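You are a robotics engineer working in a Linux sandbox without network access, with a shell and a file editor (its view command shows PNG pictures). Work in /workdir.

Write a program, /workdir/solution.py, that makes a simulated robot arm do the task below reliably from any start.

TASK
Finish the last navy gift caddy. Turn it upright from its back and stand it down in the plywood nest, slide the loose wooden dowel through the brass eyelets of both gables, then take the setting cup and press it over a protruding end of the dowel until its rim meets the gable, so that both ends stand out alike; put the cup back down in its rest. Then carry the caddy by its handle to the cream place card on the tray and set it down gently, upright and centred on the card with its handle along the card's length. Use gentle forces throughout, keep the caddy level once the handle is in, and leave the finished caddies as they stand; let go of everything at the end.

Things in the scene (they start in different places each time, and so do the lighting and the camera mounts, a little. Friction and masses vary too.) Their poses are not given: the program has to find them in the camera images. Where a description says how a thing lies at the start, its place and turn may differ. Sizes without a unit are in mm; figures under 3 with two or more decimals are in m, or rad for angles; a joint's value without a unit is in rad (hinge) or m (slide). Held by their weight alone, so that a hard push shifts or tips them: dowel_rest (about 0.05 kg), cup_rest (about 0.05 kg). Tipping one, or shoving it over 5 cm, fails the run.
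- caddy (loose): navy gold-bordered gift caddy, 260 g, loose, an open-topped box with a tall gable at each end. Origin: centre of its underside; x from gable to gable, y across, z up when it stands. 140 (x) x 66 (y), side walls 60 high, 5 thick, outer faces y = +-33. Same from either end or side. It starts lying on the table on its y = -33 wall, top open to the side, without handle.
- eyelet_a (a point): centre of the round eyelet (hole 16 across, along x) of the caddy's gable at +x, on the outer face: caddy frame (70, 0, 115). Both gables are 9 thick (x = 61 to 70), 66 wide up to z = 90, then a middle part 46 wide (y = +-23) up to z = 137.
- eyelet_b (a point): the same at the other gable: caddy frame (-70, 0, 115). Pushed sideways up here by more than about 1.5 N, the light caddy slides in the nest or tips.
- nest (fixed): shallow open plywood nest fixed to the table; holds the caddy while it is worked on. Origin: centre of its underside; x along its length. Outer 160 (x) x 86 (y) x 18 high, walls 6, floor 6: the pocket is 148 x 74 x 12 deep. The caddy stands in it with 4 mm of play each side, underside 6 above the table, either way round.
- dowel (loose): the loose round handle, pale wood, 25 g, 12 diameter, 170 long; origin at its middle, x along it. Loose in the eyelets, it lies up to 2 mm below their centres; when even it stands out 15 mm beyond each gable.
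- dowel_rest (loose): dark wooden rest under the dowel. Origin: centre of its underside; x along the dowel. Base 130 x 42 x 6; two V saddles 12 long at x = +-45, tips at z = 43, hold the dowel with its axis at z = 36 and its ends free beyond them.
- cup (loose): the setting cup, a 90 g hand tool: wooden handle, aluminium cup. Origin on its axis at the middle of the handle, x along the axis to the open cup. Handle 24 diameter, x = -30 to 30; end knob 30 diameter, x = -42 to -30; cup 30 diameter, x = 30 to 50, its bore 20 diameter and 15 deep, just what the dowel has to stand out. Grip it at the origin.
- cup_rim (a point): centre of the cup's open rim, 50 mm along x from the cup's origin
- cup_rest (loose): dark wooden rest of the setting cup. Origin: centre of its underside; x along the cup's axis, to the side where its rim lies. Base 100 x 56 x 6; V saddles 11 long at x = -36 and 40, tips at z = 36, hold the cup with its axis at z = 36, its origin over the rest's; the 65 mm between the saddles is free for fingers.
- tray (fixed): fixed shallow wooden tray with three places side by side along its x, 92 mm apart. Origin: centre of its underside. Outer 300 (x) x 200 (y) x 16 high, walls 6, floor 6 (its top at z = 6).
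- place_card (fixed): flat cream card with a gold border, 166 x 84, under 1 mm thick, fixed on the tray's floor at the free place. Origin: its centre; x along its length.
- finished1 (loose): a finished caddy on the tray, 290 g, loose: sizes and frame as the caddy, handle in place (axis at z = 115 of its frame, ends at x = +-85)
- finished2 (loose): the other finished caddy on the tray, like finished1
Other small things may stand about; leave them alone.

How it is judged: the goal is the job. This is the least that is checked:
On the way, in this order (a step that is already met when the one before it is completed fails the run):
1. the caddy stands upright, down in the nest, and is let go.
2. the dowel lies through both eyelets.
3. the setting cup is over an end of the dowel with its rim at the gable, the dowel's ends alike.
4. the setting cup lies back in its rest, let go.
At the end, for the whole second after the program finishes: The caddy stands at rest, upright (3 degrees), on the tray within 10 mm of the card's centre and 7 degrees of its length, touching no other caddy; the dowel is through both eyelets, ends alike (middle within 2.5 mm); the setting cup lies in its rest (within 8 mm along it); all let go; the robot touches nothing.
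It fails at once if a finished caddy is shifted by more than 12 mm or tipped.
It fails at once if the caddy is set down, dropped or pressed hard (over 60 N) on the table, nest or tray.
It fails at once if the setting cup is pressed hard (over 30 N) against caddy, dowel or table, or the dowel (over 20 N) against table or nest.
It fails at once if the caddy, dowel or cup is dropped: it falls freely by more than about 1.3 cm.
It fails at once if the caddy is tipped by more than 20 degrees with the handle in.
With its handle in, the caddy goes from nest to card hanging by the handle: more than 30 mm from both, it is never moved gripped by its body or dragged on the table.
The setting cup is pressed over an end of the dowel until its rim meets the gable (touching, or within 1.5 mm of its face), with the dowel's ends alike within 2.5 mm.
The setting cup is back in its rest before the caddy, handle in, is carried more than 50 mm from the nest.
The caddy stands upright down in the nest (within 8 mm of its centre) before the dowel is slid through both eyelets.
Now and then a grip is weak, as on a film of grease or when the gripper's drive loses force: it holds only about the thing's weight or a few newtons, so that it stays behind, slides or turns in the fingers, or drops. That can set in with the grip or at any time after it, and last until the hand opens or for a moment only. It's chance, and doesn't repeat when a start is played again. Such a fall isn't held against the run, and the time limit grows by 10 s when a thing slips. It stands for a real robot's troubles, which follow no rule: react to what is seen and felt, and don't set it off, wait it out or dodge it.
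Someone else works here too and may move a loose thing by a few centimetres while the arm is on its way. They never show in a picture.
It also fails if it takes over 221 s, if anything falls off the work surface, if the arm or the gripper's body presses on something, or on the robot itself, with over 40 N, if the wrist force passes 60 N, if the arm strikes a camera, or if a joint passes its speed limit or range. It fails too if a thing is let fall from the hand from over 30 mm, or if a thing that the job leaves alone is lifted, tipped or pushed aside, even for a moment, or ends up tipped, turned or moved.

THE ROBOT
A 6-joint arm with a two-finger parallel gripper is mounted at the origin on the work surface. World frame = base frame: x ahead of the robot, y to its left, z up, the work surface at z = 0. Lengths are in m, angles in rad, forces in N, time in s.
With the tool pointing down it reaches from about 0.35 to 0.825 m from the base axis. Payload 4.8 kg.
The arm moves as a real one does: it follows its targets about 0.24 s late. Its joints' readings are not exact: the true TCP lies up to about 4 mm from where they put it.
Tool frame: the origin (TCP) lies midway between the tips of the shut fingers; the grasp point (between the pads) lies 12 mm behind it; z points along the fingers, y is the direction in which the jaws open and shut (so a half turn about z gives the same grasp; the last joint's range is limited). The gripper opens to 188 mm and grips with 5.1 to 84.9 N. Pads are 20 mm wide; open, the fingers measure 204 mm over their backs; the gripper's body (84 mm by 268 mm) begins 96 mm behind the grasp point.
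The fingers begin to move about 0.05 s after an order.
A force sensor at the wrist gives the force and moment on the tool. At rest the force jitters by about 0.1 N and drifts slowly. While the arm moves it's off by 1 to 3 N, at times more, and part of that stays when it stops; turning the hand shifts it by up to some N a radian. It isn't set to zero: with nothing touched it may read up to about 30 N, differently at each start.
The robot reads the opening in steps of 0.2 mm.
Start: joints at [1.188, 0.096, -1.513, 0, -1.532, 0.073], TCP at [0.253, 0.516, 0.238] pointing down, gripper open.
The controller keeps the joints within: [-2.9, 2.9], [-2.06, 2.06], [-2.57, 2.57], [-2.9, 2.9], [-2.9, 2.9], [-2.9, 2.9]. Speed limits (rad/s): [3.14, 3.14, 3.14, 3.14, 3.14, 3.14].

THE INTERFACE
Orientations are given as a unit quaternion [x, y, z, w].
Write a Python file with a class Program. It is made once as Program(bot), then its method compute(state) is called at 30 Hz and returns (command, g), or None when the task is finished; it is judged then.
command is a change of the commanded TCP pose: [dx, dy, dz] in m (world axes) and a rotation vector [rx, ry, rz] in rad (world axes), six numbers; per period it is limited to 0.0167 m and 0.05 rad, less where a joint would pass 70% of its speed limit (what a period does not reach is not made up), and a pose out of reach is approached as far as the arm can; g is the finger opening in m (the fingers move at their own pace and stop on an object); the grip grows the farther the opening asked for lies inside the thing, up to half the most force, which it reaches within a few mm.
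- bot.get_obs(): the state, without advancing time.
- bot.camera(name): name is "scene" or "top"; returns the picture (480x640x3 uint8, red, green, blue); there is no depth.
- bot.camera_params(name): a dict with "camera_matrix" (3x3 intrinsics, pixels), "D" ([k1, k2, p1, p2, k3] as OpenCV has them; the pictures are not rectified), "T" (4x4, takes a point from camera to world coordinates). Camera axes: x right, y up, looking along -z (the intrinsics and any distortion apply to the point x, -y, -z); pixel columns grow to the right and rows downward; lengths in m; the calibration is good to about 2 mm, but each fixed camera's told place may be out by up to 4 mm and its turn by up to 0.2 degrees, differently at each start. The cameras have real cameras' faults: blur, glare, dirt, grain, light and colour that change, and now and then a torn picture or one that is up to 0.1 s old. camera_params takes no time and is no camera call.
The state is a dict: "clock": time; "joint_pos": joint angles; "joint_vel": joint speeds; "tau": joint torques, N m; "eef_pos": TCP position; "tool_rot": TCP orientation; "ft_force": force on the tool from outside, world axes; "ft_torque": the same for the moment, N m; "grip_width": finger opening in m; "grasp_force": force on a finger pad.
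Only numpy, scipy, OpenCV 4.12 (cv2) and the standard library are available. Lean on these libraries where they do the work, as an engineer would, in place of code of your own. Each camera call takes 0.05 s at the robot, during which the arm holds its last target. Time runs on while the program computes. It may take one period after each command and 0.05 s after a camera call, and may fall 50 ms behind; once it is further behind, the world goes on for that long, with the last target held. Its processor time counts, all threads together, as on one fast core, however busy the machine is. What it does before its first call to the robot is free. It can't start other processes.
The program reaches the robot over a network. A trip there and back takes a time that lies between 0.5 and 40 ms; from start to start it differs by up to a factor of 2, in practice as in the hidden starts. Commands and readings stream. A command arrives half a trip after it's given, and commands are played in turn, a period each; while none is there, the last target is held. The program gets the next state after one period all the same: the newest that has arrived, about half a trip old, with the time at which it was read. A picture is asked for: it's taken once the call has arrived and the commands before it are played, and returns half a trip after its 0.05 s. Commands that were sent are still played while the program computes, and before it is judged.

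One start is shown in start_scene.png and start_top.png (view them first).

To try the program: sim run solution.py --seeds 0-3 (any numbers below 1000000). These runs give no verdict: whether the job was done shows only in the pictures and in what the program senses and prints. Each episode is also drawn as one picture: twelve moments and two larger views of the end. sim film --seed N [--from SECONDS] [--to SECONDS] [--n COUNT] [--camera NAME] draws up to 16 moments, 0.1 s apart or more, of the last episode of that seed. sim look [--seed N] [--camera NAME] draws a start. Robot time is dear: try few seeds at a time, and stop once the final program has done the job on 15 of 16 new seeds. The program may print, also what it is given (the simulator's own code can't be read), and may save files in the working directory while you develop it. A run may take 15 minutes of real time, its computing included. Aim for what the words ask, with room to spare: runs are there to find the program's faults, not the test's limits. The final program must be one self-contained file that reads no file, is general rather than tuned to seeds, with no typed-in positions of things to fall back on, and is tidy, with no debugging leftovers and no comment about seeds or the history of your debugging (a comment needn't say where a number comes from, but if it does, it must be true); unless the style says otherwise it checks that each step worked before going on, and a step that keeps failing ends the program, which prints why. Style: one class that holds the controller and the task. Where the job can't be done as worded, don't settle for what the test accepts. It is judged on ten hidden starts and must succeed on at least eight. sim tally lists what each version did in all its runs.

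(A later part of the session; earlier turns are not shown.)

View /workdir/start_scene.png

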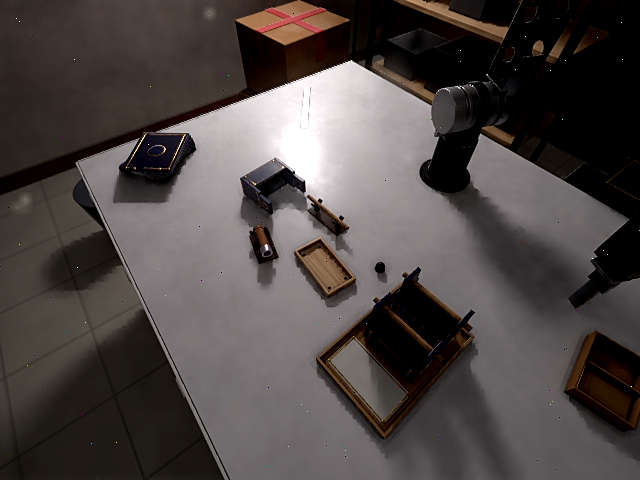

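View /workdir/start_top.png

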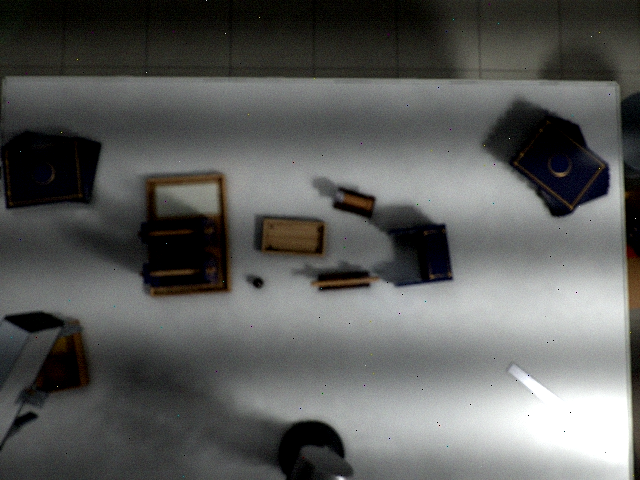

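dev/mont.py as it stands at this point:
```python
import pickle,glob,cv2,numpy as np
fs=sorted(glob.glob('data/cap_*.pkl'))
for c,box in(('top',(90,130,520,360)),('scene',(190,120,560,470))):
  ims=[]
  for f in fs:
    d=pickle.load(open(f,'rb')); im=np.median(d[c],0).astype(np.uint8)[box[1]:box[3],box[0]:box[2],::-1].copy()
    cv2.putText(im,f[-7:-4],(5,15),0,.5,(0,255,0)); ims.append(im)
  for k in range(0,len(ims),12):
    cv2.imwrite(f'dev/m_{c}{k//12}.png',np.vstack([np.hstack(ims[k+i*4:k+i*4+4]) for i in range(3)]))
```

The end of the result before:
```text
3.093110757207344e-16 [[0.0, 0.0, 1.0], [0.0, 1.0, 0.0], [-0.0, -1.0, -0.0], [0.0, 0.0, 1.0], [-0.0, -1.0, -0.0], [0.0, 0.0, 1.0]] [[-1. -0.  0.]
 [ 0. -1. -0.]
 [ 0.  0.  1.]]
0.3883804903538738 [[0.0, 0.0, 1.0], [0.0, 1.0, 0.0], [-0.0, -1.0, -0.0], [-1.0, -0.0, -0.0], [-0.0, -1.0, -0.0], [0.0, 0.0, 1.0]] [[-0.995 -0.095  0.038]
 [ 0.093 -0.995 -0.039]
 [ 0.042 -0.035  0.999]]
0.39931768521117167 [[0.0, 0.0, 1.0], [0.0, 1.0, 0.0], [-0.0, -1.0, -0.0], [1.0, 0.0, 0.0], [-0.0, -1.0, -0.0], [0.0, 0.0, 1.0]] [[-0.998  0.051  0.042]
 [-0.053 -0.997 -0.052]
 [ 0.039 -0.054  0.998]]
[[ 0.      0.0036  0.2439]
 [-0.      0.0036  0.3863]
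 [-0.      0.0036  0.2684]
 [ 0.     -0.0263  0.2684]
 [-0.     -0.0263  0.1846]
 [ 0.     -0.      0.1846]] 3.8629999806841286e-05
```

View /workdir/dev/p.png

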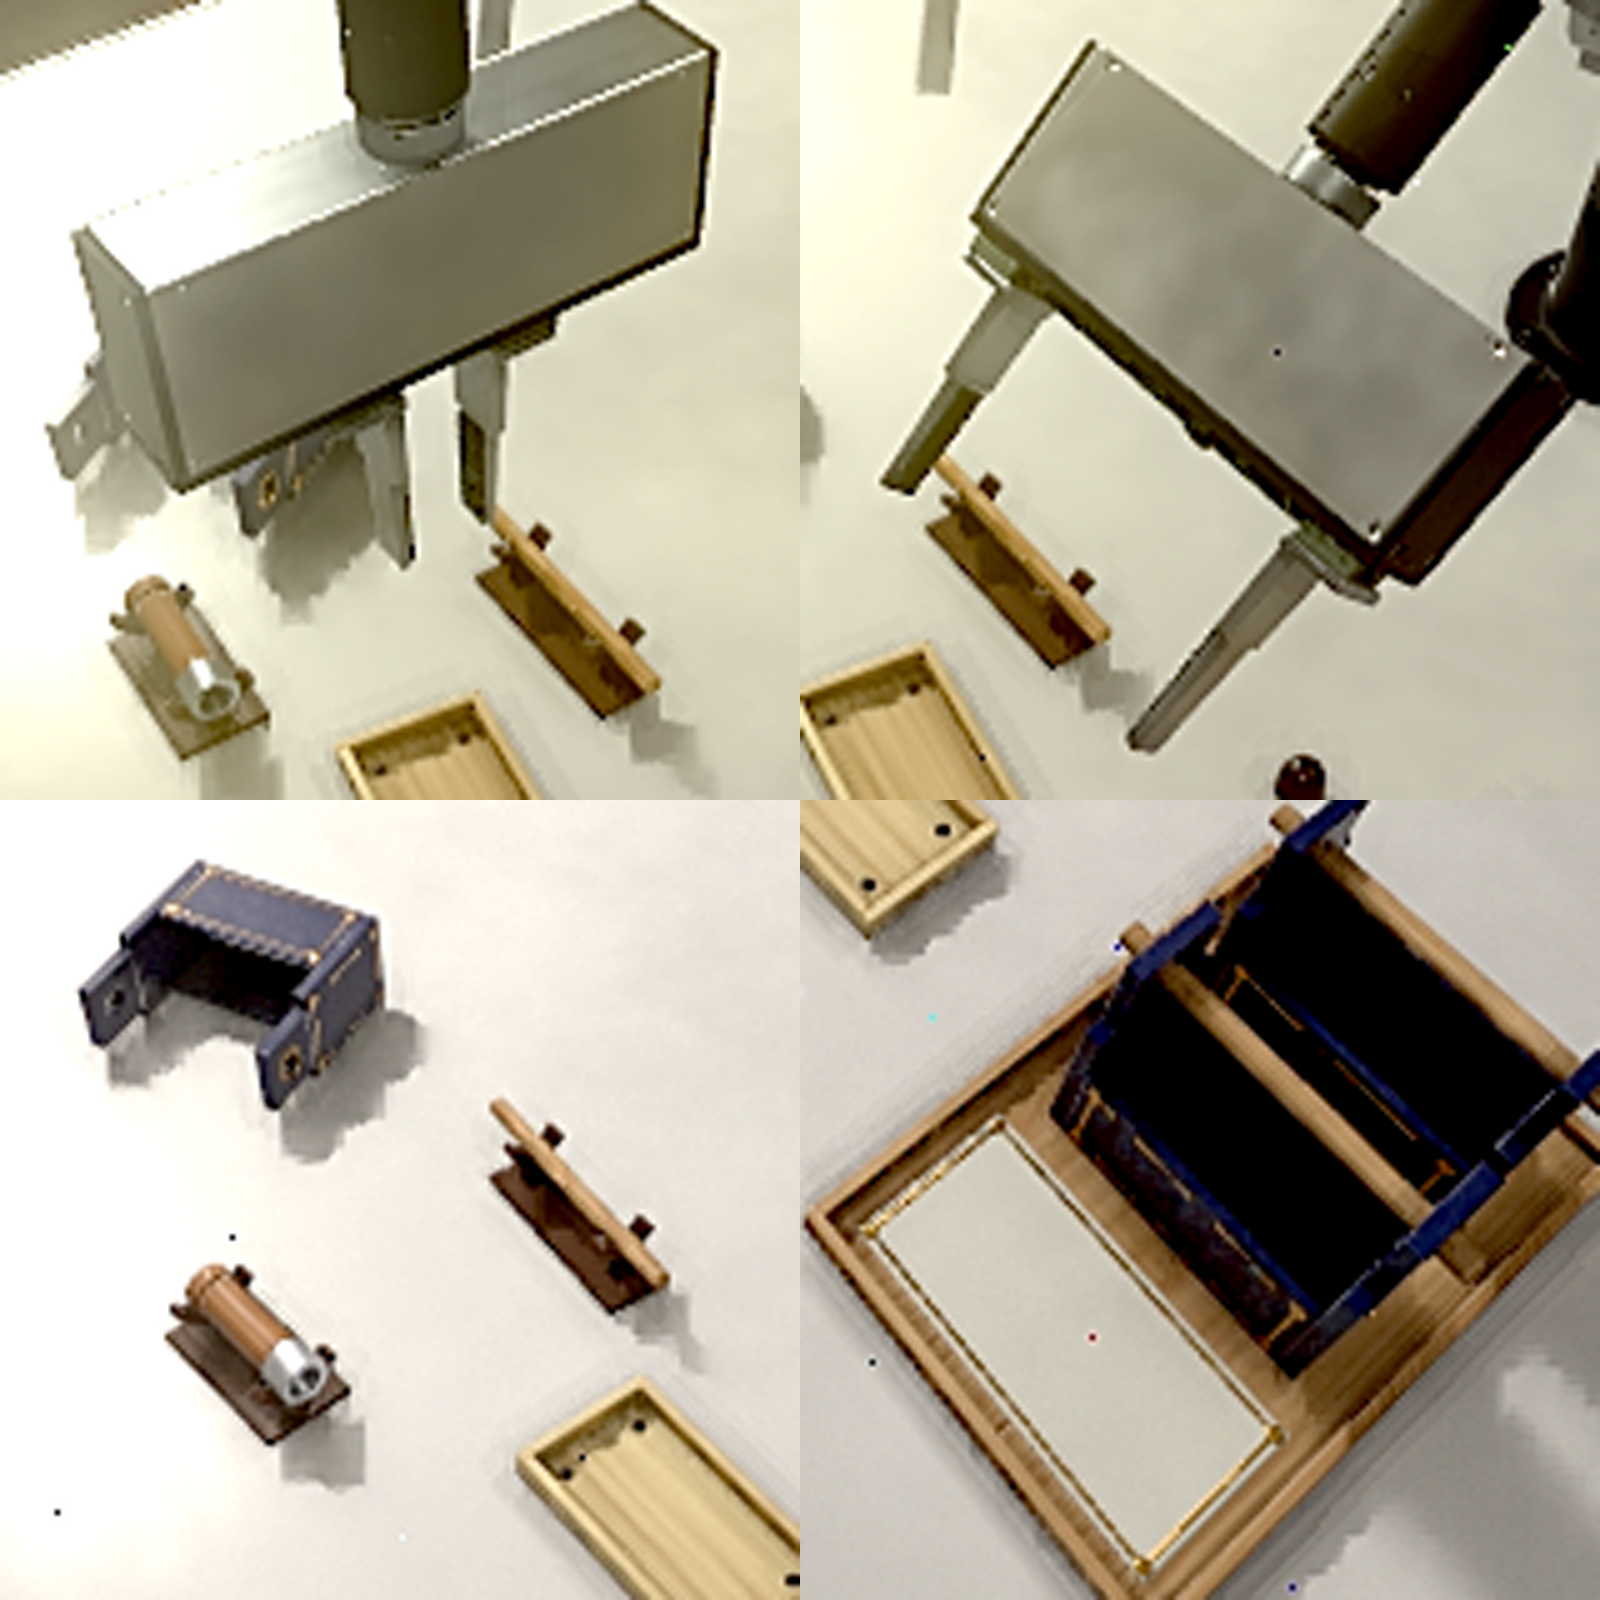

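```bash
cd /workdir; cat > dev/p_head.py <<'E'
"""Finish a gift caddy: stand it in the nest, fit and set its handle, carry it to the card.

Things are found by colour templates in the top picture and located by fitting their edges in
both pictures. Feeling for the fixed nest ties the cameras to the arm. The task is written as
generators that yield once per control period.
"""
import cv2
import numpy as np
from scipy.ndimage import gaussian_filter1d, map_coordinates
from scipy.optimize import least_squares, minimize
from scipy.spatial.transform import Rotation

MM = 1e-3
DT = 1 / 30
X, Y, Z = np.eye(3)

# Colours (red, green, blue) relative to the table's.
NAVY, DARK, BROWN = (.12, .12, .3), (.15, .1, .08), (.55, .3, .12)
PALE, METAL = (1., .72, .38), (.8, .8, .8)

# Shapes in mm. Box: (x0, x1, y0, y1, z0, z1, colour). Rod along x: (x0, x1, radius, colour).
BOXES = {
    'caddy': [(-61, 61, -28, 28, 0, 5, NAVY),
              (-61, 61, -33, -28, 0, 60, NAVY), (-61, 61, 28, 33, 0, 60, NAVY),
              (-70, -61, -33, 33, 0, 90, NAVY), (61, 70, -33, 33, 0, 90, NAVY),
              (-70, -61, -23, 23, 90, 137, NAVY), (61, 70, -23, 23, 90, 137, NAVY)],
    'nest': [(-74, 74, -37, 37, 0, 6, PALE),
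             (-80, 80, -43, -37, 0, 18, PALE), (-80, 80, 37, 43, 0, 18, PALE),
             (-80, -74, -37, 37, 0, 18, PALE), (74, 80, -37, 37, 0, 18, PALE)],
    'tray': [(-144, 144, -94, 94, 0, 6, DARK),
             (-150, 150, -100, -94, 0, 16, BROWN), (-150, 150, 94, 100, 0, 16, BROWN),
             (-150, -144, -94, 94, 0, 16, BROWN), (144, 150, -94, 94, 0, 16, BROWN)],
    'card': [(-83, 83, -42, 42, -1, 1, METAL)],
    'dowel_rest': [(-65, 65, -21, 21, 0, 6, DARK)],
    'cup_rest': [(-50, 50, -28, 28, 0, 6, DARK)],
}
BOXES['finished1'] = BOXES['finished2'] = BOXES['caddy']
RODS = {
    'dowel': [(-85, 85, 6, PALE)],
    'cup': [(-42, -30, 15, BROWN), (-30, 30, 12, BROWN), (30, 50, 15, METAL)],
}

# The arm: each joint's axis, and the step from that joint to the next with all joints at zero.
AXES = np.array([Z, Y, -Y, Z, -Y, Z])
LINKS = np.array([[0, 0, .2439], [0, 0, .3863], [0, .0108, 0], [0, 0, .5368],
                  [0, -.0526, 0], [0, 0, .3692]])
JOINT_LIMITS = np.array([2.9, 2.06, 2.57, 2.9, 2.9, 2.9])


def frame(pos=(0, 0, 0), rotvec=(0, 0, 0)):
    """4x4 transform from a position and a rotation vector."""
    T = np.eye(4)
    T[:3, :3] = Rotation.from_rotvec(rotvec).as_matrix()
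    T[:3, 3] = pos
    return T


def apply(T, points):
    return np.asarray(points) @ T[:3, :3].T + T[:3, 3]


def moved(T, shift=(0, 0, 0), turn=(0, 0, 0), pivot=None):
    """T turned about a pivot (its origin by default) and shifted, both in world axes."""
    pivot = T[:3, 3] if pivot is None else pivot
    return frame(pivot + shift, turn) @ frame(-pivot) @ T


def difference(A, B):
    """Shift and rotation vector, in world axes, that take pose A to pose B."""
    return np.r_[B[:3, 3] - A[:3, 3], Rotation.from_matrix(B[:3, :3] @ A[:3, :3].T).as_rotvec()]


def heading(v):
    return np.arctan2(v[1], v[0])


def unit(v):
    return v / np.linalg.norm(v, axis=-1, keepdims=True)


inv = np.linalg.inv
norm = np.linalg.norm


E
cat > dev/p_vision.py <<'E'
    # ------------------------------------------------------------------ geometry

    @staticmethod
    def link_frames(q):
        """World frame of each joint, then of the tool."""
        frames, T = [], np.eye(4)
        for angle, axis, link in zip(q, AXES, LINKS):
            frames.append(T @ frame(rotvec=angle * axis))
            T = frames[-1] @ frame(link)
        return frames + [T @ frame(rotvec=np.pi * Z)]

    @staticmethod
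    def solids(name, rod_scale=.7):
        """A thing as boxes, shape (n, 3, 2) in m; rods count as square bars."""
        boxes = [b[:6] for b in BOXES.get(name, [])]
        for x0, x1, radius, _ in RODS.get(name, []):
            r = radius * rod_scale
            boxes.append((x0, x1, -r, r, -r, r))
        return np.reshape(boxes, (-1, 3, 2)) * MM

    @staticmethod
    def corners(boxes):
        """The eight corners of each box, shape (n, 8, 3)."""
        return boxes[:, np.arange(3), np.array(list(np.ndindex(2, 2, 2)))]

    def arm_solids(self):
        """Generous boxes round the arm and the hand, as (frame, boxes) pairs."""
        joints = self.link_frames(self.state['joint_pos'])
        w = self.state['grip_width'] / 2 / MM
        parts = [(joints[1], [(-70, 70, -150, 150, -70, 450)]),
                 (joints[3], [(-45, 45, -50, 50, -60, 480), (-55, 55, -95, 95, 470, 595)]),
                 (joints[6], [(-36, 36, -36, 36, -370, -200), (-47, 47, -139, 139, -215, -100),
                              (-16, 16, w - 2, w + 18, -105, 3), (-16, 16, -w - 18, 2 - w, -105, 3)])]
        return [(T, np.reshape(boxes, (-1, 3, 2)) * MM) for T, boxes in parts]

    def box_edges(self, name):
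        """Short pieces (centre, vector) of the outward edges of a thing's boxes."""
        boxes, pieces = self.solids(name), []
        for box in boxes:
            for axis in range(3):
                a, b = (axis + 1) % 3, (axis + 2) % 3
                length = box[axis, 1] - box[axis, 0]
                if length < 4 * MM:
                    continue
                n = int(np.ceil(length / (14 * MM)))
                around = np.zeros((4, 3))
                around[:, [a, b]] = np.array([(1, 1), (1, -1), (-1, 1), (-1, -1)]) * .3 * MM
                for i, j, k in np.ndindex(2, 2, n):
                    p = np.zeros(3)
                    p[[axis, a, b]] = box[axis, 0] + (k + .5) * length / n, box[a, i], box[b, j]
                    near = (p + around)[:, None]
                    inside = ((near > boxes[..., 0]) & (near < boxes[..., 1])).all(2).any(1)
                    if inside.sum() == 1:
                        pieces.append((p, np.eye(3)[axis] * length / n))
        return np.array(pieces)

    @staticmethod
    def rod_edges(name, eye):
        """Short pieces (centre, vector) of a rod's outline as seen from `eye` in its frame."""
        side, pieces = unit(np.cross(X, eye)), []
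        front = np.cross(side, X)
        for x0, x1, radius, _ in RODS[name]:
            x0, x1, radius = x0 * MM, x1 * MM, radius * MM
            n = int(np.ceil((x1 - x0) / (14 * MM)))
            for k, sign in np.ndindex(n, 2):
                pieces.append((X * (x0 + (k + .5) * (x1 - x0) / n) + (2 * sign - 1) * radius * side,
                               X * (x1 - x0) / n))
            for x, outward in ((x0, -1), (x1, 1)):
                if name == 'cup' and abs(x) < 35 * MM and radius < 14 * MM:
                    continue
                facing = outward * (eye[0] - x) > 0
                for angle in np.radians([-50, -25, 0, 25, 50]) + np.pi * facing:
                    c, s = np.cos(angle), np.sin(angle)
                    pieces.append((X * x + radius * (c * front + s * side),
                                   radius * .4 * (c * side - s * front)))
        return np.array(pieces)

    @staticmethod
    def hidden(points, eye, solids):
        """Which points have a box between them and the eye."""
        blocked = np.zeros(len(points), bool)
        for T, boxes in solids:
            local = inv(T)
            start = apply(local, points)
            ray = (apply(local, eye) - start + 1e-12)[:, None, :, None]
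            t = (boxes + np.array([.4, -.4]) * MM - start[:, None, :, None]) / ray
            enter, leave = t.min(3).max(2), t.max(3).min(2)
            blocked |= ((enter < leave) & (leave > 0) & (enter < 1)).any(1)
        return blocked

    # ------------------------------------------------------------------ vision

    def project(self, cam, points):
        """Pixels of world points."""
        params = self.cameras[cam]
        p = apply(inv(params['T']), points) * (1, -1, -1)
        x, y = p[..., 0] / p[..., 2], p[..., 1] / p[..., 2]
        k1, k2, p1, p2, k3 = params['D']
        r2 = x * x + y * y
        radial = 1 + r2 * (k1 + r2 * (k2 + r2 * k3))
        K = params['camera_matrix']
        return np.stack([K[0, 0] * (x * radial + 2 * p1 * x * y + p2 * (r2 + 2 * x * x)) + K[0, 2],
                         K[1, 1] * (y * radial + 2 * p2 * x * y + p1 * (r2 + 2 * y * y)) + K[1, 2]], -1)

    def sample(self, cam, pixels):
        return cv2.remap(self.pictures[cam], pixels.astype(np.float32), None, cv2.INTER_LINEAR,
                         borderMode=cv2.BORDER_REPLICATE)

    def take_pictures(self):
        """Median of three shots per camera, in colours relative to the table's."""
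        table = np.mgrid[.3:.8:.02, -.45:.45:.02, 0:1].reshape(3, -1).T
        for cam in self.cameras:
            a, b, c = (self.bot.camera(cam) for _ in range(3))
            median = np.maximum(np.minimum(a, b), np.minimum(np.maximum(a, b), c))
            self.pictures[cam] = median.astype(np.float32)
            colours = self.sample(cam, self.project(cam, table)[None])[0]
            lit = colours[colours.sum(1) >= np.median(colours.sum(1))]
            self.pictures[cam] /= np.median(lit, 0)

    @staticmethod
    def opponent(rgb):
        """Brightness and two colour differences, the latter stressed as shadows lack them."""
        mix = np.array([[1 / 3, 1 / 3, 1 / 3], [1.2, 0, -1.2], [-.5, 1, -.5]], np.float32)
        return rgb @ mix.T

    def edge_profiles(self, parts, cam, pivot, reach):
        """Edge strength across each visible piece of the parts' outlines.

        Returns the strengths at half-pixel steps up to `reach` pixels to either side, and how
        many pixels each piece moves sideways per unit of shift and of turn about the pivot.
        """
        eye = self.cameras[cam]['T'][:3, 3]
        centres, vectors = [], []
        for name, T in parts.items():
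            pieces = self.rod_edges(name, apply(inv(T), eye)) if name in RODS else self.edges[name]
            centres.append(apply(T, pieces[:, 0]))
            vectors.append(pieces[:, 1] @ T[:3, :3].T)
        centres, vectors = np.vstack(centres), np.vstack(vectors)
        solids = [(T, self.solids(name)) for name, T in {**self.things, **parts}.items()]
        pixels = self.project(cam, centres)
        along = self.project(cam, centres + vectors / 2) - self.project(cam, centres - vectors / 2)
        keep = ~self.hidden(centres, eye, solids + self.arm_solids()) & (norm(along, axis=1) > .4)
        if keep.sum() < 4:
            return np.zeros((0, 4 * reach + 1)), np.zeros((0, 6))
        centres, pixels, along = centres[keep], pixels[keep], along[keep]
        across = unit(along)[:, ::-1] * (1, -1)
        shift = np.stack([((self.project(cam, centres + MM * axis) - pixels) * across).sum(1) / MM
                          for axis in (X, Y, Z)], 1)
        steps = np.arange(-2 * reach - 1, 2 * reach + 2)[:, None] / 2
        line = pixels[:, None] + steps * across[:, None]
        colour = self.opponent(np.mean([self.sample(cam, line + u * along[:, None])
                                        for u in (-.375, -.125, .125, .375)], 0))
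        slope = norm(colour[:, 2:] - colour[:, :-2], axis=2)
        return np.log1p(slope / EDGE_SCALE[cam]), np.hstack([shift, np.cross(centres - pivot, shift)])

    def fit(self, parts, shift, turn, cams=None):
        """Move a rigid group of things so that its edges lie on those in the pictures.

        `shift` and `turn` give the search range per world axis. Returns the new poses and the
        match: how much stronger the edges are on the outline than beside it.
        """
        span = np.r_[shift, turn]
        free = span > 0
        lead = next(iter(parts))
        centre = self.corners(self.solids(lead)).mean((0, 1))
        draws = np.random.default_rng(0).uniform(-1, 1, (400 * free.sum(), free.sum()))
        total = np.zeros(6)
        for scale in (1, .4, .15):
            pivot = apply(parts[lead], centre)
            reach = int(4 + 600 * scale * (max(shift) + .1 * max(turn)))
            found = [self.edge_profiles(parts, cam, pivot, reach) for cam in cams or self.cameras]
            strength, motion = (np.vstack(arrays) for arrays in zip(*found))
            if len(strength) < 10:
                return parts, 0.
            motion = motion[:, free] * span[free]
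            smooth = gaussian_filter1d(strength, .7 + .1 * (reach - 4), axis=1)
            rows = np.arange(len(strength))

            def cost(u, order=1):
                columns = 2 * (u @ motion.T + reach)
                where = np.broadcast_arrays(rows, columns)
                gain = map_coordinates(smooth, where, order=order, mode='nearest').sum(-1)
                return .5 * ((u + total[free] / span[free]) ** 2).sum(-1) - gain

            u = np.zeros(free.sum())
            for size in (scale, scale / 3):
                trials = np.vstack([u, u + size * draws])
                u = trials[np.argmin(cost(trials, 0))]
            simplex = u + np.vstack([0 * u, np.eye(len(u)) * scale / 10])
            u = minimize(cost, u, method='Nelder-Mead',
                         options={'initial_simplex': simplex, 'xatol': .005, 'fatol': .01}).x
            step = np.zeros(6)
            step[free] = u * span[free]
            total += step
            parts = {name: moved(T, step[:3], step[3:], pivot) for name, T in parts.items()}
        return parts, self.match(parts, cams)

    def match(self, parts, cams=None):
        """How much stronger the edges are on the parts' outlines than beside them."""
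        strength = np.vstack([self.edge_profiles(parts, cam, 0 * X, 5)[0] for cam in cams or self.cameras])
        if len(strength) < 10:
            return 0.
        return float(np.mean(strength[:, 9:12].mean(1) - np.percentile(strength, 40, axis=1)))

    def candidates(self, parts, height, yaws, near=None, count=3):
        """Likely placements of a group of things, given about the origin, in the top picture.

        The picture is mapped onto the plane at `height` and compared with painted templates.
        `near` is a point and a radius to search in; things already known are passed over.
        """
        cell = 4 * MM
        outlines = [(apply(T, corners), part[-1]) for name, T in parts.items()
                    for corners, part in zip(self.corners(self.solids(name, 1)),
                                             BOXES.get(name, []) + RODS.get(name, []))]
        outlines.sort(key=lambda item: item[0][:, 2].max())
        half = int(max(norm(c[:, :2], axis=1).max() for c, _ in outlines) / cell) + 5
        low, high = WORK_AREA if near is None else (near[0][:2] - near[1], near[0][:2] + near[1])
        xs, ys = (np.arange(lo - half * cell, hi + half * cell, cell) for lo, hi in zip(low, high))
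        grid = np.stack(np.meshgrid(xs, ys, [height]), -1)[:, :, 0]
        picture = self.opponent(self.sample('top', self.project('top', grid)))
        spots = grid[half:-half, half:-half]
        eye = self.cameras['top']['T'][:3, 3]
        lean = (spots.mean((0, 1)) - eye)[:2] / (eye[2] - height)
        scores = []
        for yaw in yaws:
            template = np.ones((2 * half + 1, 2 * half + 1, 3), np.float32)
            for corners, colour in outlines:
                p = apply(frame(rotvec=yaw * Z), corners)
                p = (p[:, :2] + (p[:, 2:] - height) * lean) / cell + half
                cv2.fillConvexPoly(template, cv2.convexHull(np.int32(p * 16)), colour, shift=4)
            template = self.opponent(cv2.GaussianBlur(template, (0, 0), .8))
            scores.append(cv2.matchTemplate(picture, template, cv2.TM_CCOEFF_NORMED))
        best, turn = np.max(scores, 0), np.argmax(scores, 0)
        for name in FIXED:
            if name in self.things and name not in parts and near is None:
                size = self.solids(name)[:, :2, 1].max(0)
                best[(abs(apply(inv(self.things[name]), spots)[..., :2]) < size).all(-1)] = -1
        found = []
        for _ in range(count):
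            at = np.unravel_index(np.argmax(best), best.shape)
            place = frame(spots[at] * (1, 1, 0), yaws[turn[at]] * Z)
            found.append(({name: place @ T for name, T in parts.items()}, best[at]))
            best[norm(spots - spots[at], axis=-1) < 25 * MM] = -1
        return found

E
cat > dev/tv.py <<'E'
import pickle,glob,sys,time
src=open('dev/p_head.py').read()+'''
EDGE_SCALE={'scene':.08,'top':.04}
WORK_AREA=(np.array([.33,-.45]),np.array([.78,.45]))
FIXED=('tray','nest')
class Program:
'''+open('dev/p_vision.py').read()
exec(src)
class Bot:
    def __init__(s,d): s.d=d; s.i=0
    def camera(s,c): s.i+=1; return s.d[c][s.i%len(s.d[c])]
def draw(P,cam,box,z=3):
    im=np.clip(P.pictures[cam]*.75,0,1)**.7*255
    im=cv2.resize(im.astype(np.uint8)[box[1]:box[3],box[0]:box[2],::-1],None,fx=z,fy=z,interpolation=cv2.INTER_CUBIC)
    eye=P.cameras[cam]['T'][:3,3]
    sol=[(T,P.solids(n)) for n,T in P.things.items()]+P.arm_solids()
    for n,T in P.things.items():
        pc=P.rod_edges(n,apply(inv(T),eye)) if n in RODS else P.edges[n]
        c=apply(T,pc[:,0]); c=c[~P.hidden(c,eye,sol)]
        for p in (P.project(cam,c)-box[:2]+.5)*z-.5: cv2.circle(im,tuple(np.int32(p*4)),4,(0,255,0),-1,cv2.LINE_AA,2)
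    return im
if __name__=='__main__':
  edges=None; ims=[]
  for f in sorted(glob.glob('data/cap_*.pkl')):
    d=pickle.load(open(f,'rb')); P=Program(); P.bot=Bot(d); P.state=d['obs']; P.cameras={c:dict(d[c+'_p']) for c in('scene','top')}; P.pictures={}; P.things={}
    edges=edges or {n:P.box_edges(n) for n in BOXES}; P.edges=edges
    t=time.process_time(); P.take_pictures(); out=f[-7:-4]
    half=np.radians(np.arange(0,180,6)); full=np.radians(np.arange(0,360,6))
    for parts,h,yaws in (({'tray':np.eye(4)},.016,half),({'nest':np.eye(4)},.012,half),({'caddy':frame((0,.045,.033),np.pi/2*X)},.05,full),({'dowel':frame(.036*Z),'dowel_rest':np.eye(4)},.036,half),({'cup':frame(.036*Z),'cup_rest':np.eye(4)},.036,full)):
        n=next(iter(parts)); c=P.candidates(parts,h,yaws,count=2)
        a,ma=P.fit(c[0][0],(.012,.012,0),(0,0,.1),['top']); b,mb=P.fit(a,(.012,.012,0),(0,0,.04),['scene'])
        dd=difference(a[n],b[n])
        if n=='nest':
            for cam,s in(('top',.5),('scene',-.5)): P.cameras[cam]['T']=moved(P.cameras[cam]['T'],s*dd[:3])
        P.things.update(P.fit(a,(.008,.008,0),(0,0,.03))[0])
        T=P.things[n]
        out+=' |%s %.2f/%.2f (%3.0f %4.0f %4.0f) m%.1f/%.1f d%4.1f %4.1f %4.1f'%(n[:2],c[0][1],c[1][1],T[0,3]*1e3,T[1,3]*1e3,np.degrees(heading(T[:,0])),ma,mb,dd[0]*1e3,dd[1]*1e3,np.degrees(dd[5]))
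    print(out,'%.1fs'%(time.process_time()-t))
    cv2.imwrite('dev/v_%s.png'%f[-7:-4],np.vstack([draw(P,'top',(100,150,520,350)),draw(P,'scene',(160,130,580,460))]))
E
OMP_NUM_THREADS=1 python3 dev/tv.py
```

```text
000 |tr 0.69/0.66 (513  401   89) m0.2/0.3 d-6.4 -3.0 -0.3 |ne 0.72/0.62 (581  112   95) m0.3/0.7 d-9.2 -4.3  0.2 |ca 0.67/0.67 (625  -46   86) m0.2/0.3 d12.9 -2.7 -4.2 |do 0.88/0.76 (456  -90   79) m0.6/1.0 d 0.8 -0.1 -0.6 |cu 0.88/0.78 (667  -75   84) m0.0/1.2 d 0.8 -5.1  0.1 1.7s
001 |tr 0.61/0.52 (462  397    1) m0.3/0.6 d-1.1  1.9  0.1 |ne 0.82/0.69 (547   86   83) m0.4/0.6 d 0.2  0.9 -1.0 |ca 0.68/0.66 (497 -386  159) m0.3/0.8 d-5.1 -10.1 -0.1 |do 0.86/0.78 (454 -105   90) m0.6/1.0 d-0.0  1.8 -0.0 |cu 0.89/0.77 (675 -109   96) m0.7/0.8 d-0.8  3.0  1.0 1.8s
002 |tr 0.69/0.65 (512  376    2) m0.3/0.4 d-7.7 -5.9 -0.2 |ne 0.87/0.71 (607  104   88) m0.3/0.7 d 3.6 -4.8  0.1 |ca 0.84/0.70 (511 -380  178) m0.6/0.8 d-0.4  1.9 -0.4 |do 0.84/0.70 (476 -130   90) m0.5/0.9 d 3.1  1.7  0.1 |cu 0.93/0.78 (644 -118   81) m0.7/1.0 d 1.6  3.0  0.4 1.7s
003 |tr 0.71/0.68 (537  385   94) m0.2/0.3 d-3.3  2.0 -0.1 |ne 0.86/0.72 (593   24   80) m0.4/0.7 d-5.9  3.9  0.2 |ca 0.65/0.61 (492 -359  121) m0.5/0.8 d 3.2  5.3  0.3 |do 0.70/0.65 (463  -62   88) m0.8/1.0 d 1.6 -0.4  0.0 |cu 0.86/0.74 (660 -160   87) m0.8/0.9 d 0.0  0.0 -0.0 1.7s
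004 |tr 0.61/0.56 (554  302    0) m0.4/0.6 d 0.5  0.9  0.4 |ne 0.78/0.65 (544   54   82) m0.4/0.7 d 1.2 -1.6  0.1 |ca 0.66/0.61 (518 -343  115) m0.5/1.0 d-0.1 -0.3  0.6 |do 0.72/0.71 (437  -67   94) m0.6/1.0 d-0.0 -0.0 -0.0 |cu 0.86/0.70 (668 -134   80) m0.7/1.0 d 1.0  4.7  1.7 1.7s
005 |tr 0.73/0.69 (533  344    3) m0.2/0.5 d-6.1 -2.3  0.4 |ne 0.83/0.68 (580   72   80) m0.3/0.6 d-7.8 -6.8  0.1 |ca 0.77/0.64 (452 -328  128) m0.5/0.8 d11.1  4.3  0.2 |do 0.81/0.69 (426  -89   82) m0.6/0.9 d 8.8  4.8  0.2 |cu 0.88/0.73 (660 -132   94) m0.7/0.8 d10.9  4.3  0.4 1.7s
006 |tr 0.70/0.68 (454  333    1) m0.3/0.5 d 5.8 -6.0  0.1 |ne 0.72/0.60 (643   11   86) m0.4/0.6 d 6.4  0.7  0.2 |ca 0.69/0.64 (449 -357  144) m0.6/0.9 d-1.3  1.3  1.0 |do 0.84/0.73 (436  -94  101) m0.5/0.9 d-0.5 -0.7 -0.3 |cu 0.84/0.73 (653 -195  103) m0.6/0.9 d-0.9 -0.3 -2.3 1.7s
007 |tr 0.74/0.70 (491  346   91) m0.2/0.3 d 5.8  1.2 -0.0 |ne 0.70/0.57 (550   27   97) m0.4/0.7 d 0.0 -0.1 -0.0 |ca 0.65/0.62 (501 -327  133) m0.5/0.8 d-0.7  4.0 -0.1 |do 0.72/0.64 (659 -140   93) m0.5/0.5 d11.7 -15.8  0.5 |cu 0.87/0.72 (666 -155   94) m0.8/1.0 d-2.0  3.1  1.2 1.7s
008 |tr 0.62/0.61 (530  449   90) m0.2/0.3 d 7.6 -2.0 -4.8 |ne 0.73/0.66 (537   78   87) m0.4/0.7 d 8.6 -0.2 -0.3 |ca 0.60/0.55 (503 -295  159) m0.4/1.0 d-5.8  2.8  0.8 |do 0.60/0.57 (429  -71   87) m0.8/0.9 d-4.8  2.5 -0.2 |cu 0.75/0.62 (670 -166   94) m0.8/0.9 d-6.9  0.7 -0.3 1.8s
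009 |tr 0.73/0.68 (427  364   94) m0.1/0.2 d-18.0 -4.8  5.8 |ne 0.86/0.70 (621   84   99) m0.2/0.6 d-13.3 -0.4  0.8 |ca 0.78/0.69 (521 -382  156) m0.5/1.0 d 6.1  3.5 -0.9 |do 0.86/0.77 (470 -104   82) m0.5/1.0 d 7.2  6.1  0.2 |cu 0.91/0.79 (660 -117   84) m0.7/0.9 d 6.1  3.5  0.1 1.7s
010 |tr 0.61/0.61 (558  453   88) m0.2/0.4 d-3.3  3.3  1.0 |ne 0.65/0.56 (565   83   97) m0.4/0.7 d 2.6  0.4  0.1 |ca 0.68/0.65 (512 -410  122) m0.5/0.9 d 0.9  2.9  0.1 |do 0.75/0.66 (689 -173   79) m0.5/0.6 d-7.8 -23.9 -0.6 |cu 0.87/0.75 (693 -188   78) m0.8/1.1 d-0.4  5.1  0.4 1.7s
011 |tr 0.77/0.72 (504  339    4) m0.3/0.6 d-1.8 -3.0 -0.2 |ne 0.85/0.71 (623   44   81) m0.3/0.6 d-6.4 -0.3  0.5 |ca 0.79/0.70 (445 -331  133) m0.4/0.8 d 8.7  1.3  0.2 |do 0.73/0.67 (475    6   93) m0.6/0.6 d 8.5  0.4 -0.4 |cu 0.90/0.75 (694 -136   82) m0.7/1.0 d 8.2  0.3  0.8 1.7s
012 |tr 0.53/0.52 (473  417    1) m0.3/0.6 d 1.8 -1.1 -0.1 |ne 0.81/0.67 (498  120   81) m0.3/0.6 d 1.1 -6.3 -0.4 |ca 0.69/0.65 (451 -397  122) m0.5/1.0 d 1.5  5.0  1.0 |do 0.86/0.76 (471  -80   82) m0.6/1.0 d 2.0  4.1  0.0 |cu 0.90/0.78 (671 -180  100) m0.7/0.7 d 1.8  6.2  0.1 1.6s
013 |tr 0.66/0.65 (500  365    5) m0.3/0.6 d-5.9 -2.2 -0.3 |ne 0.86/0.72 (583   85   78) m0.3/0.6 d-5.5 -1.4  0.1 |ca 0.75/0.67 (506 -338  129) m0.5/0.9 d 2.0  1.0  0.5 |do 0.76/0.64 (504  -98   95) m0.6/0.9 d 0.9  1.6 -0.6 |cu 0.86/0.73 (640 -127  100) m0.7/0.8 d 0.5  1.7 -0.3 1.6s
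014 |tr 0.69/0.61 (480  397  176) m0.3/0.4 d 0.6 -7.6  0.1 |ne 0.69/0.56 (576   77   95) m0.3/0.6 d-3.5 -7.7  0.1 |ca 0.74/0.69 (474 -354  170) m0.5/0.8 d 5.2 11.8 -0.1 |do 0.64/0.62 (458   -4   94) m0.7/0.7 d 6.9  9.0 -0.1 |cu 0.83/0.73 (675 -209  106) m0.6/0.7 d 6.4  8.8 -0.4 1.7s
015 |tr 0.71/0.68 (570  391   92) m0.3/0.3 d-19.2 -2.7  1.0 |ne 0.75/0.63 (526   43   86) m0.4/0.7 d-6.1 -7.4 -0.2 |ca 0.78/0.69 (489 -306  108) m0.5/0.8 d 7.5  8.4 -0.2 |do 0.71/0.65 (670  -95   92) m0.5/0.3 d-5.3 -6.7 -0.8 |cu 0.91/0.77 (680 -106   90) m0.7/0.9 d 5.5  9.1  1.5 1.7s
016 |tr 0.68/0.60 (497  381   -1) m0.3/0.5 d 2.0  6.5 -0.2 |ne 0.82/0.66 (599  -19   98) m0.3/0.7 d-2.9  1.0 -0.1 |ca 0.79/0.70 (439 -371  136) m0.5/0.7 d 8.0 12.9  0.0 |do 0.79/0.68 (415 -109   92) m0.4/0.7 d 8.0  9.6 -0.8 |cu 0.88/0.75 (693 -179   87) m0.7/0.8 d 5.7  8.3 -0.6 1.7s
017 |tr 0.72/0.69 (459  411   93) m0.2/0.2 d 7.3 -4.1 -0.7 |ne 0.65/0.54 (533   17   93) m0.3/0.6 d14.3 -5.7  0.2 |ca 0.70/0.68 (457 -342  125) m0.6/0.8 d-5.0  3.1 -0.0 |do 0.69/0.61 (683 -110   77) m0.3/0.5 d10.7 -8.6 -4.2 |cu 0.87/0.77 (687 -128   74) m0.7/1.0 d-4.7  2.8 -0.0 1.6s
018 |tr 0.67/0.65 (540  424   86) m0.2/0.3 d-17.1  2.1  0.9 |ne 0.86/0.70 (623   88   91) m0.3/0.6 d-6.2 -1.3  0.0 |ca 0.69/0.66 (423 -395  108) m0.5/1.0 d 8.1  5.0 -0.1 |do 0.74/0.72 (489  -34  106) m0.5/0.7 d 8.7  5.3  0.2 |cu 0.90/0.77 (656 -144   94) m0.7/0.7 d 6.2  3.7  0.9 1.6s
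019 |tr 0.70/0.67 (472  411   91) m0.3/0.3 d-11.9 -1.0 -0.5 |ne 0.83/0.68 (521   98   91) m0.4/0.6 d-2.8 -3.9  0.0 |ca 0.69/0.66 (439 -410  117) m0.5/0.9 d-1.6  2.2 -0.4 |do 0.87/0.79 (435 -100   87) m0.8/1.1 d-1.6  1.7 -0.1 |cu 0.88/0.78 (638 -125   94) m0.8/1.0 d-1.7  4.3  0.0 1.6s
020 |tr 0.67/0.65 (449 -240  136) m0.3/0.2 d10.1  0.4 -0.1 |ne 0.59/0.51 (538   15  101) m0.4/0.7 d 1.7 -1.2  0.1 |ca 0.64/0.56 (660  -81   80) m0.2/0.3 d 8.3 -8.2 -2.7 |do 0.62/0.56 (699  -72   83) m0.1/0.5 d 1.6  3.5  0.2 |cu 0.79/0.69 (686 -106   84) m0.0/0.0 d 0.0  0.0  0.0 1.5s
021 |tr 0.68/0.65 (422  362  179) m0.2/0.4 d-6.8 -4.6 -0.2 |ne 0.75/0.63 (539   82   98) m0.2/0.6 d 5.8  3.6 -0.5 |ca 0.65/0.61 (518 -377  167) m0.5/0.8 d-9.9  5.1  0.2 |do 0.63/0.58 (442  -45   88) m0.5/0.9 d-7.9  0.4  0.0 |cu 0.77/0.75 (432  -61   89) m0.2/0.6 d-5.3  3.5  1.1 1.6s
022 |tr 0.74/0.69 (483  346   90) m0.2/0.3 d-6.8 -6.6 -0.4 |ne 0.85/0.69 (589   56   81) m0.4/0.7 d-6.0 -6.9  0.2 |ca 0.71/0.66 (494 -335  114) m0.5/0.8 d 3.5  2.0 -0.2 |do 0.82/0.70 (440  -84   92) m0.7/0.8 d 1.4  5.1  0.0 |cu 0.87/0.78 (675 -109  104) m0.8/0.8 d 1.5 -0.0 -0.1 1.6s
023 |tr 0.74/0.68 (448  376   86) m0.3/0.3 d-0.8  4.3 -0.5 |ne 0.88/0.70 (615  101   83) m0.3/0.7 d 1.6  3.4  0.0 |ca 0.67/0.66 (455 -321  121) m0.5/0.8 d-3.8  2.3 -0.2 |do 0.80/0.77 (455  -90   82) m0.6/1.0 d-4.1  4.7 -0.2 |cu 0.80/0.71 (661 -152   94) m0.6/0.9 d-4.5  4.1 -0.1 1.6s
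```

View /workdir/dev/v_005.png

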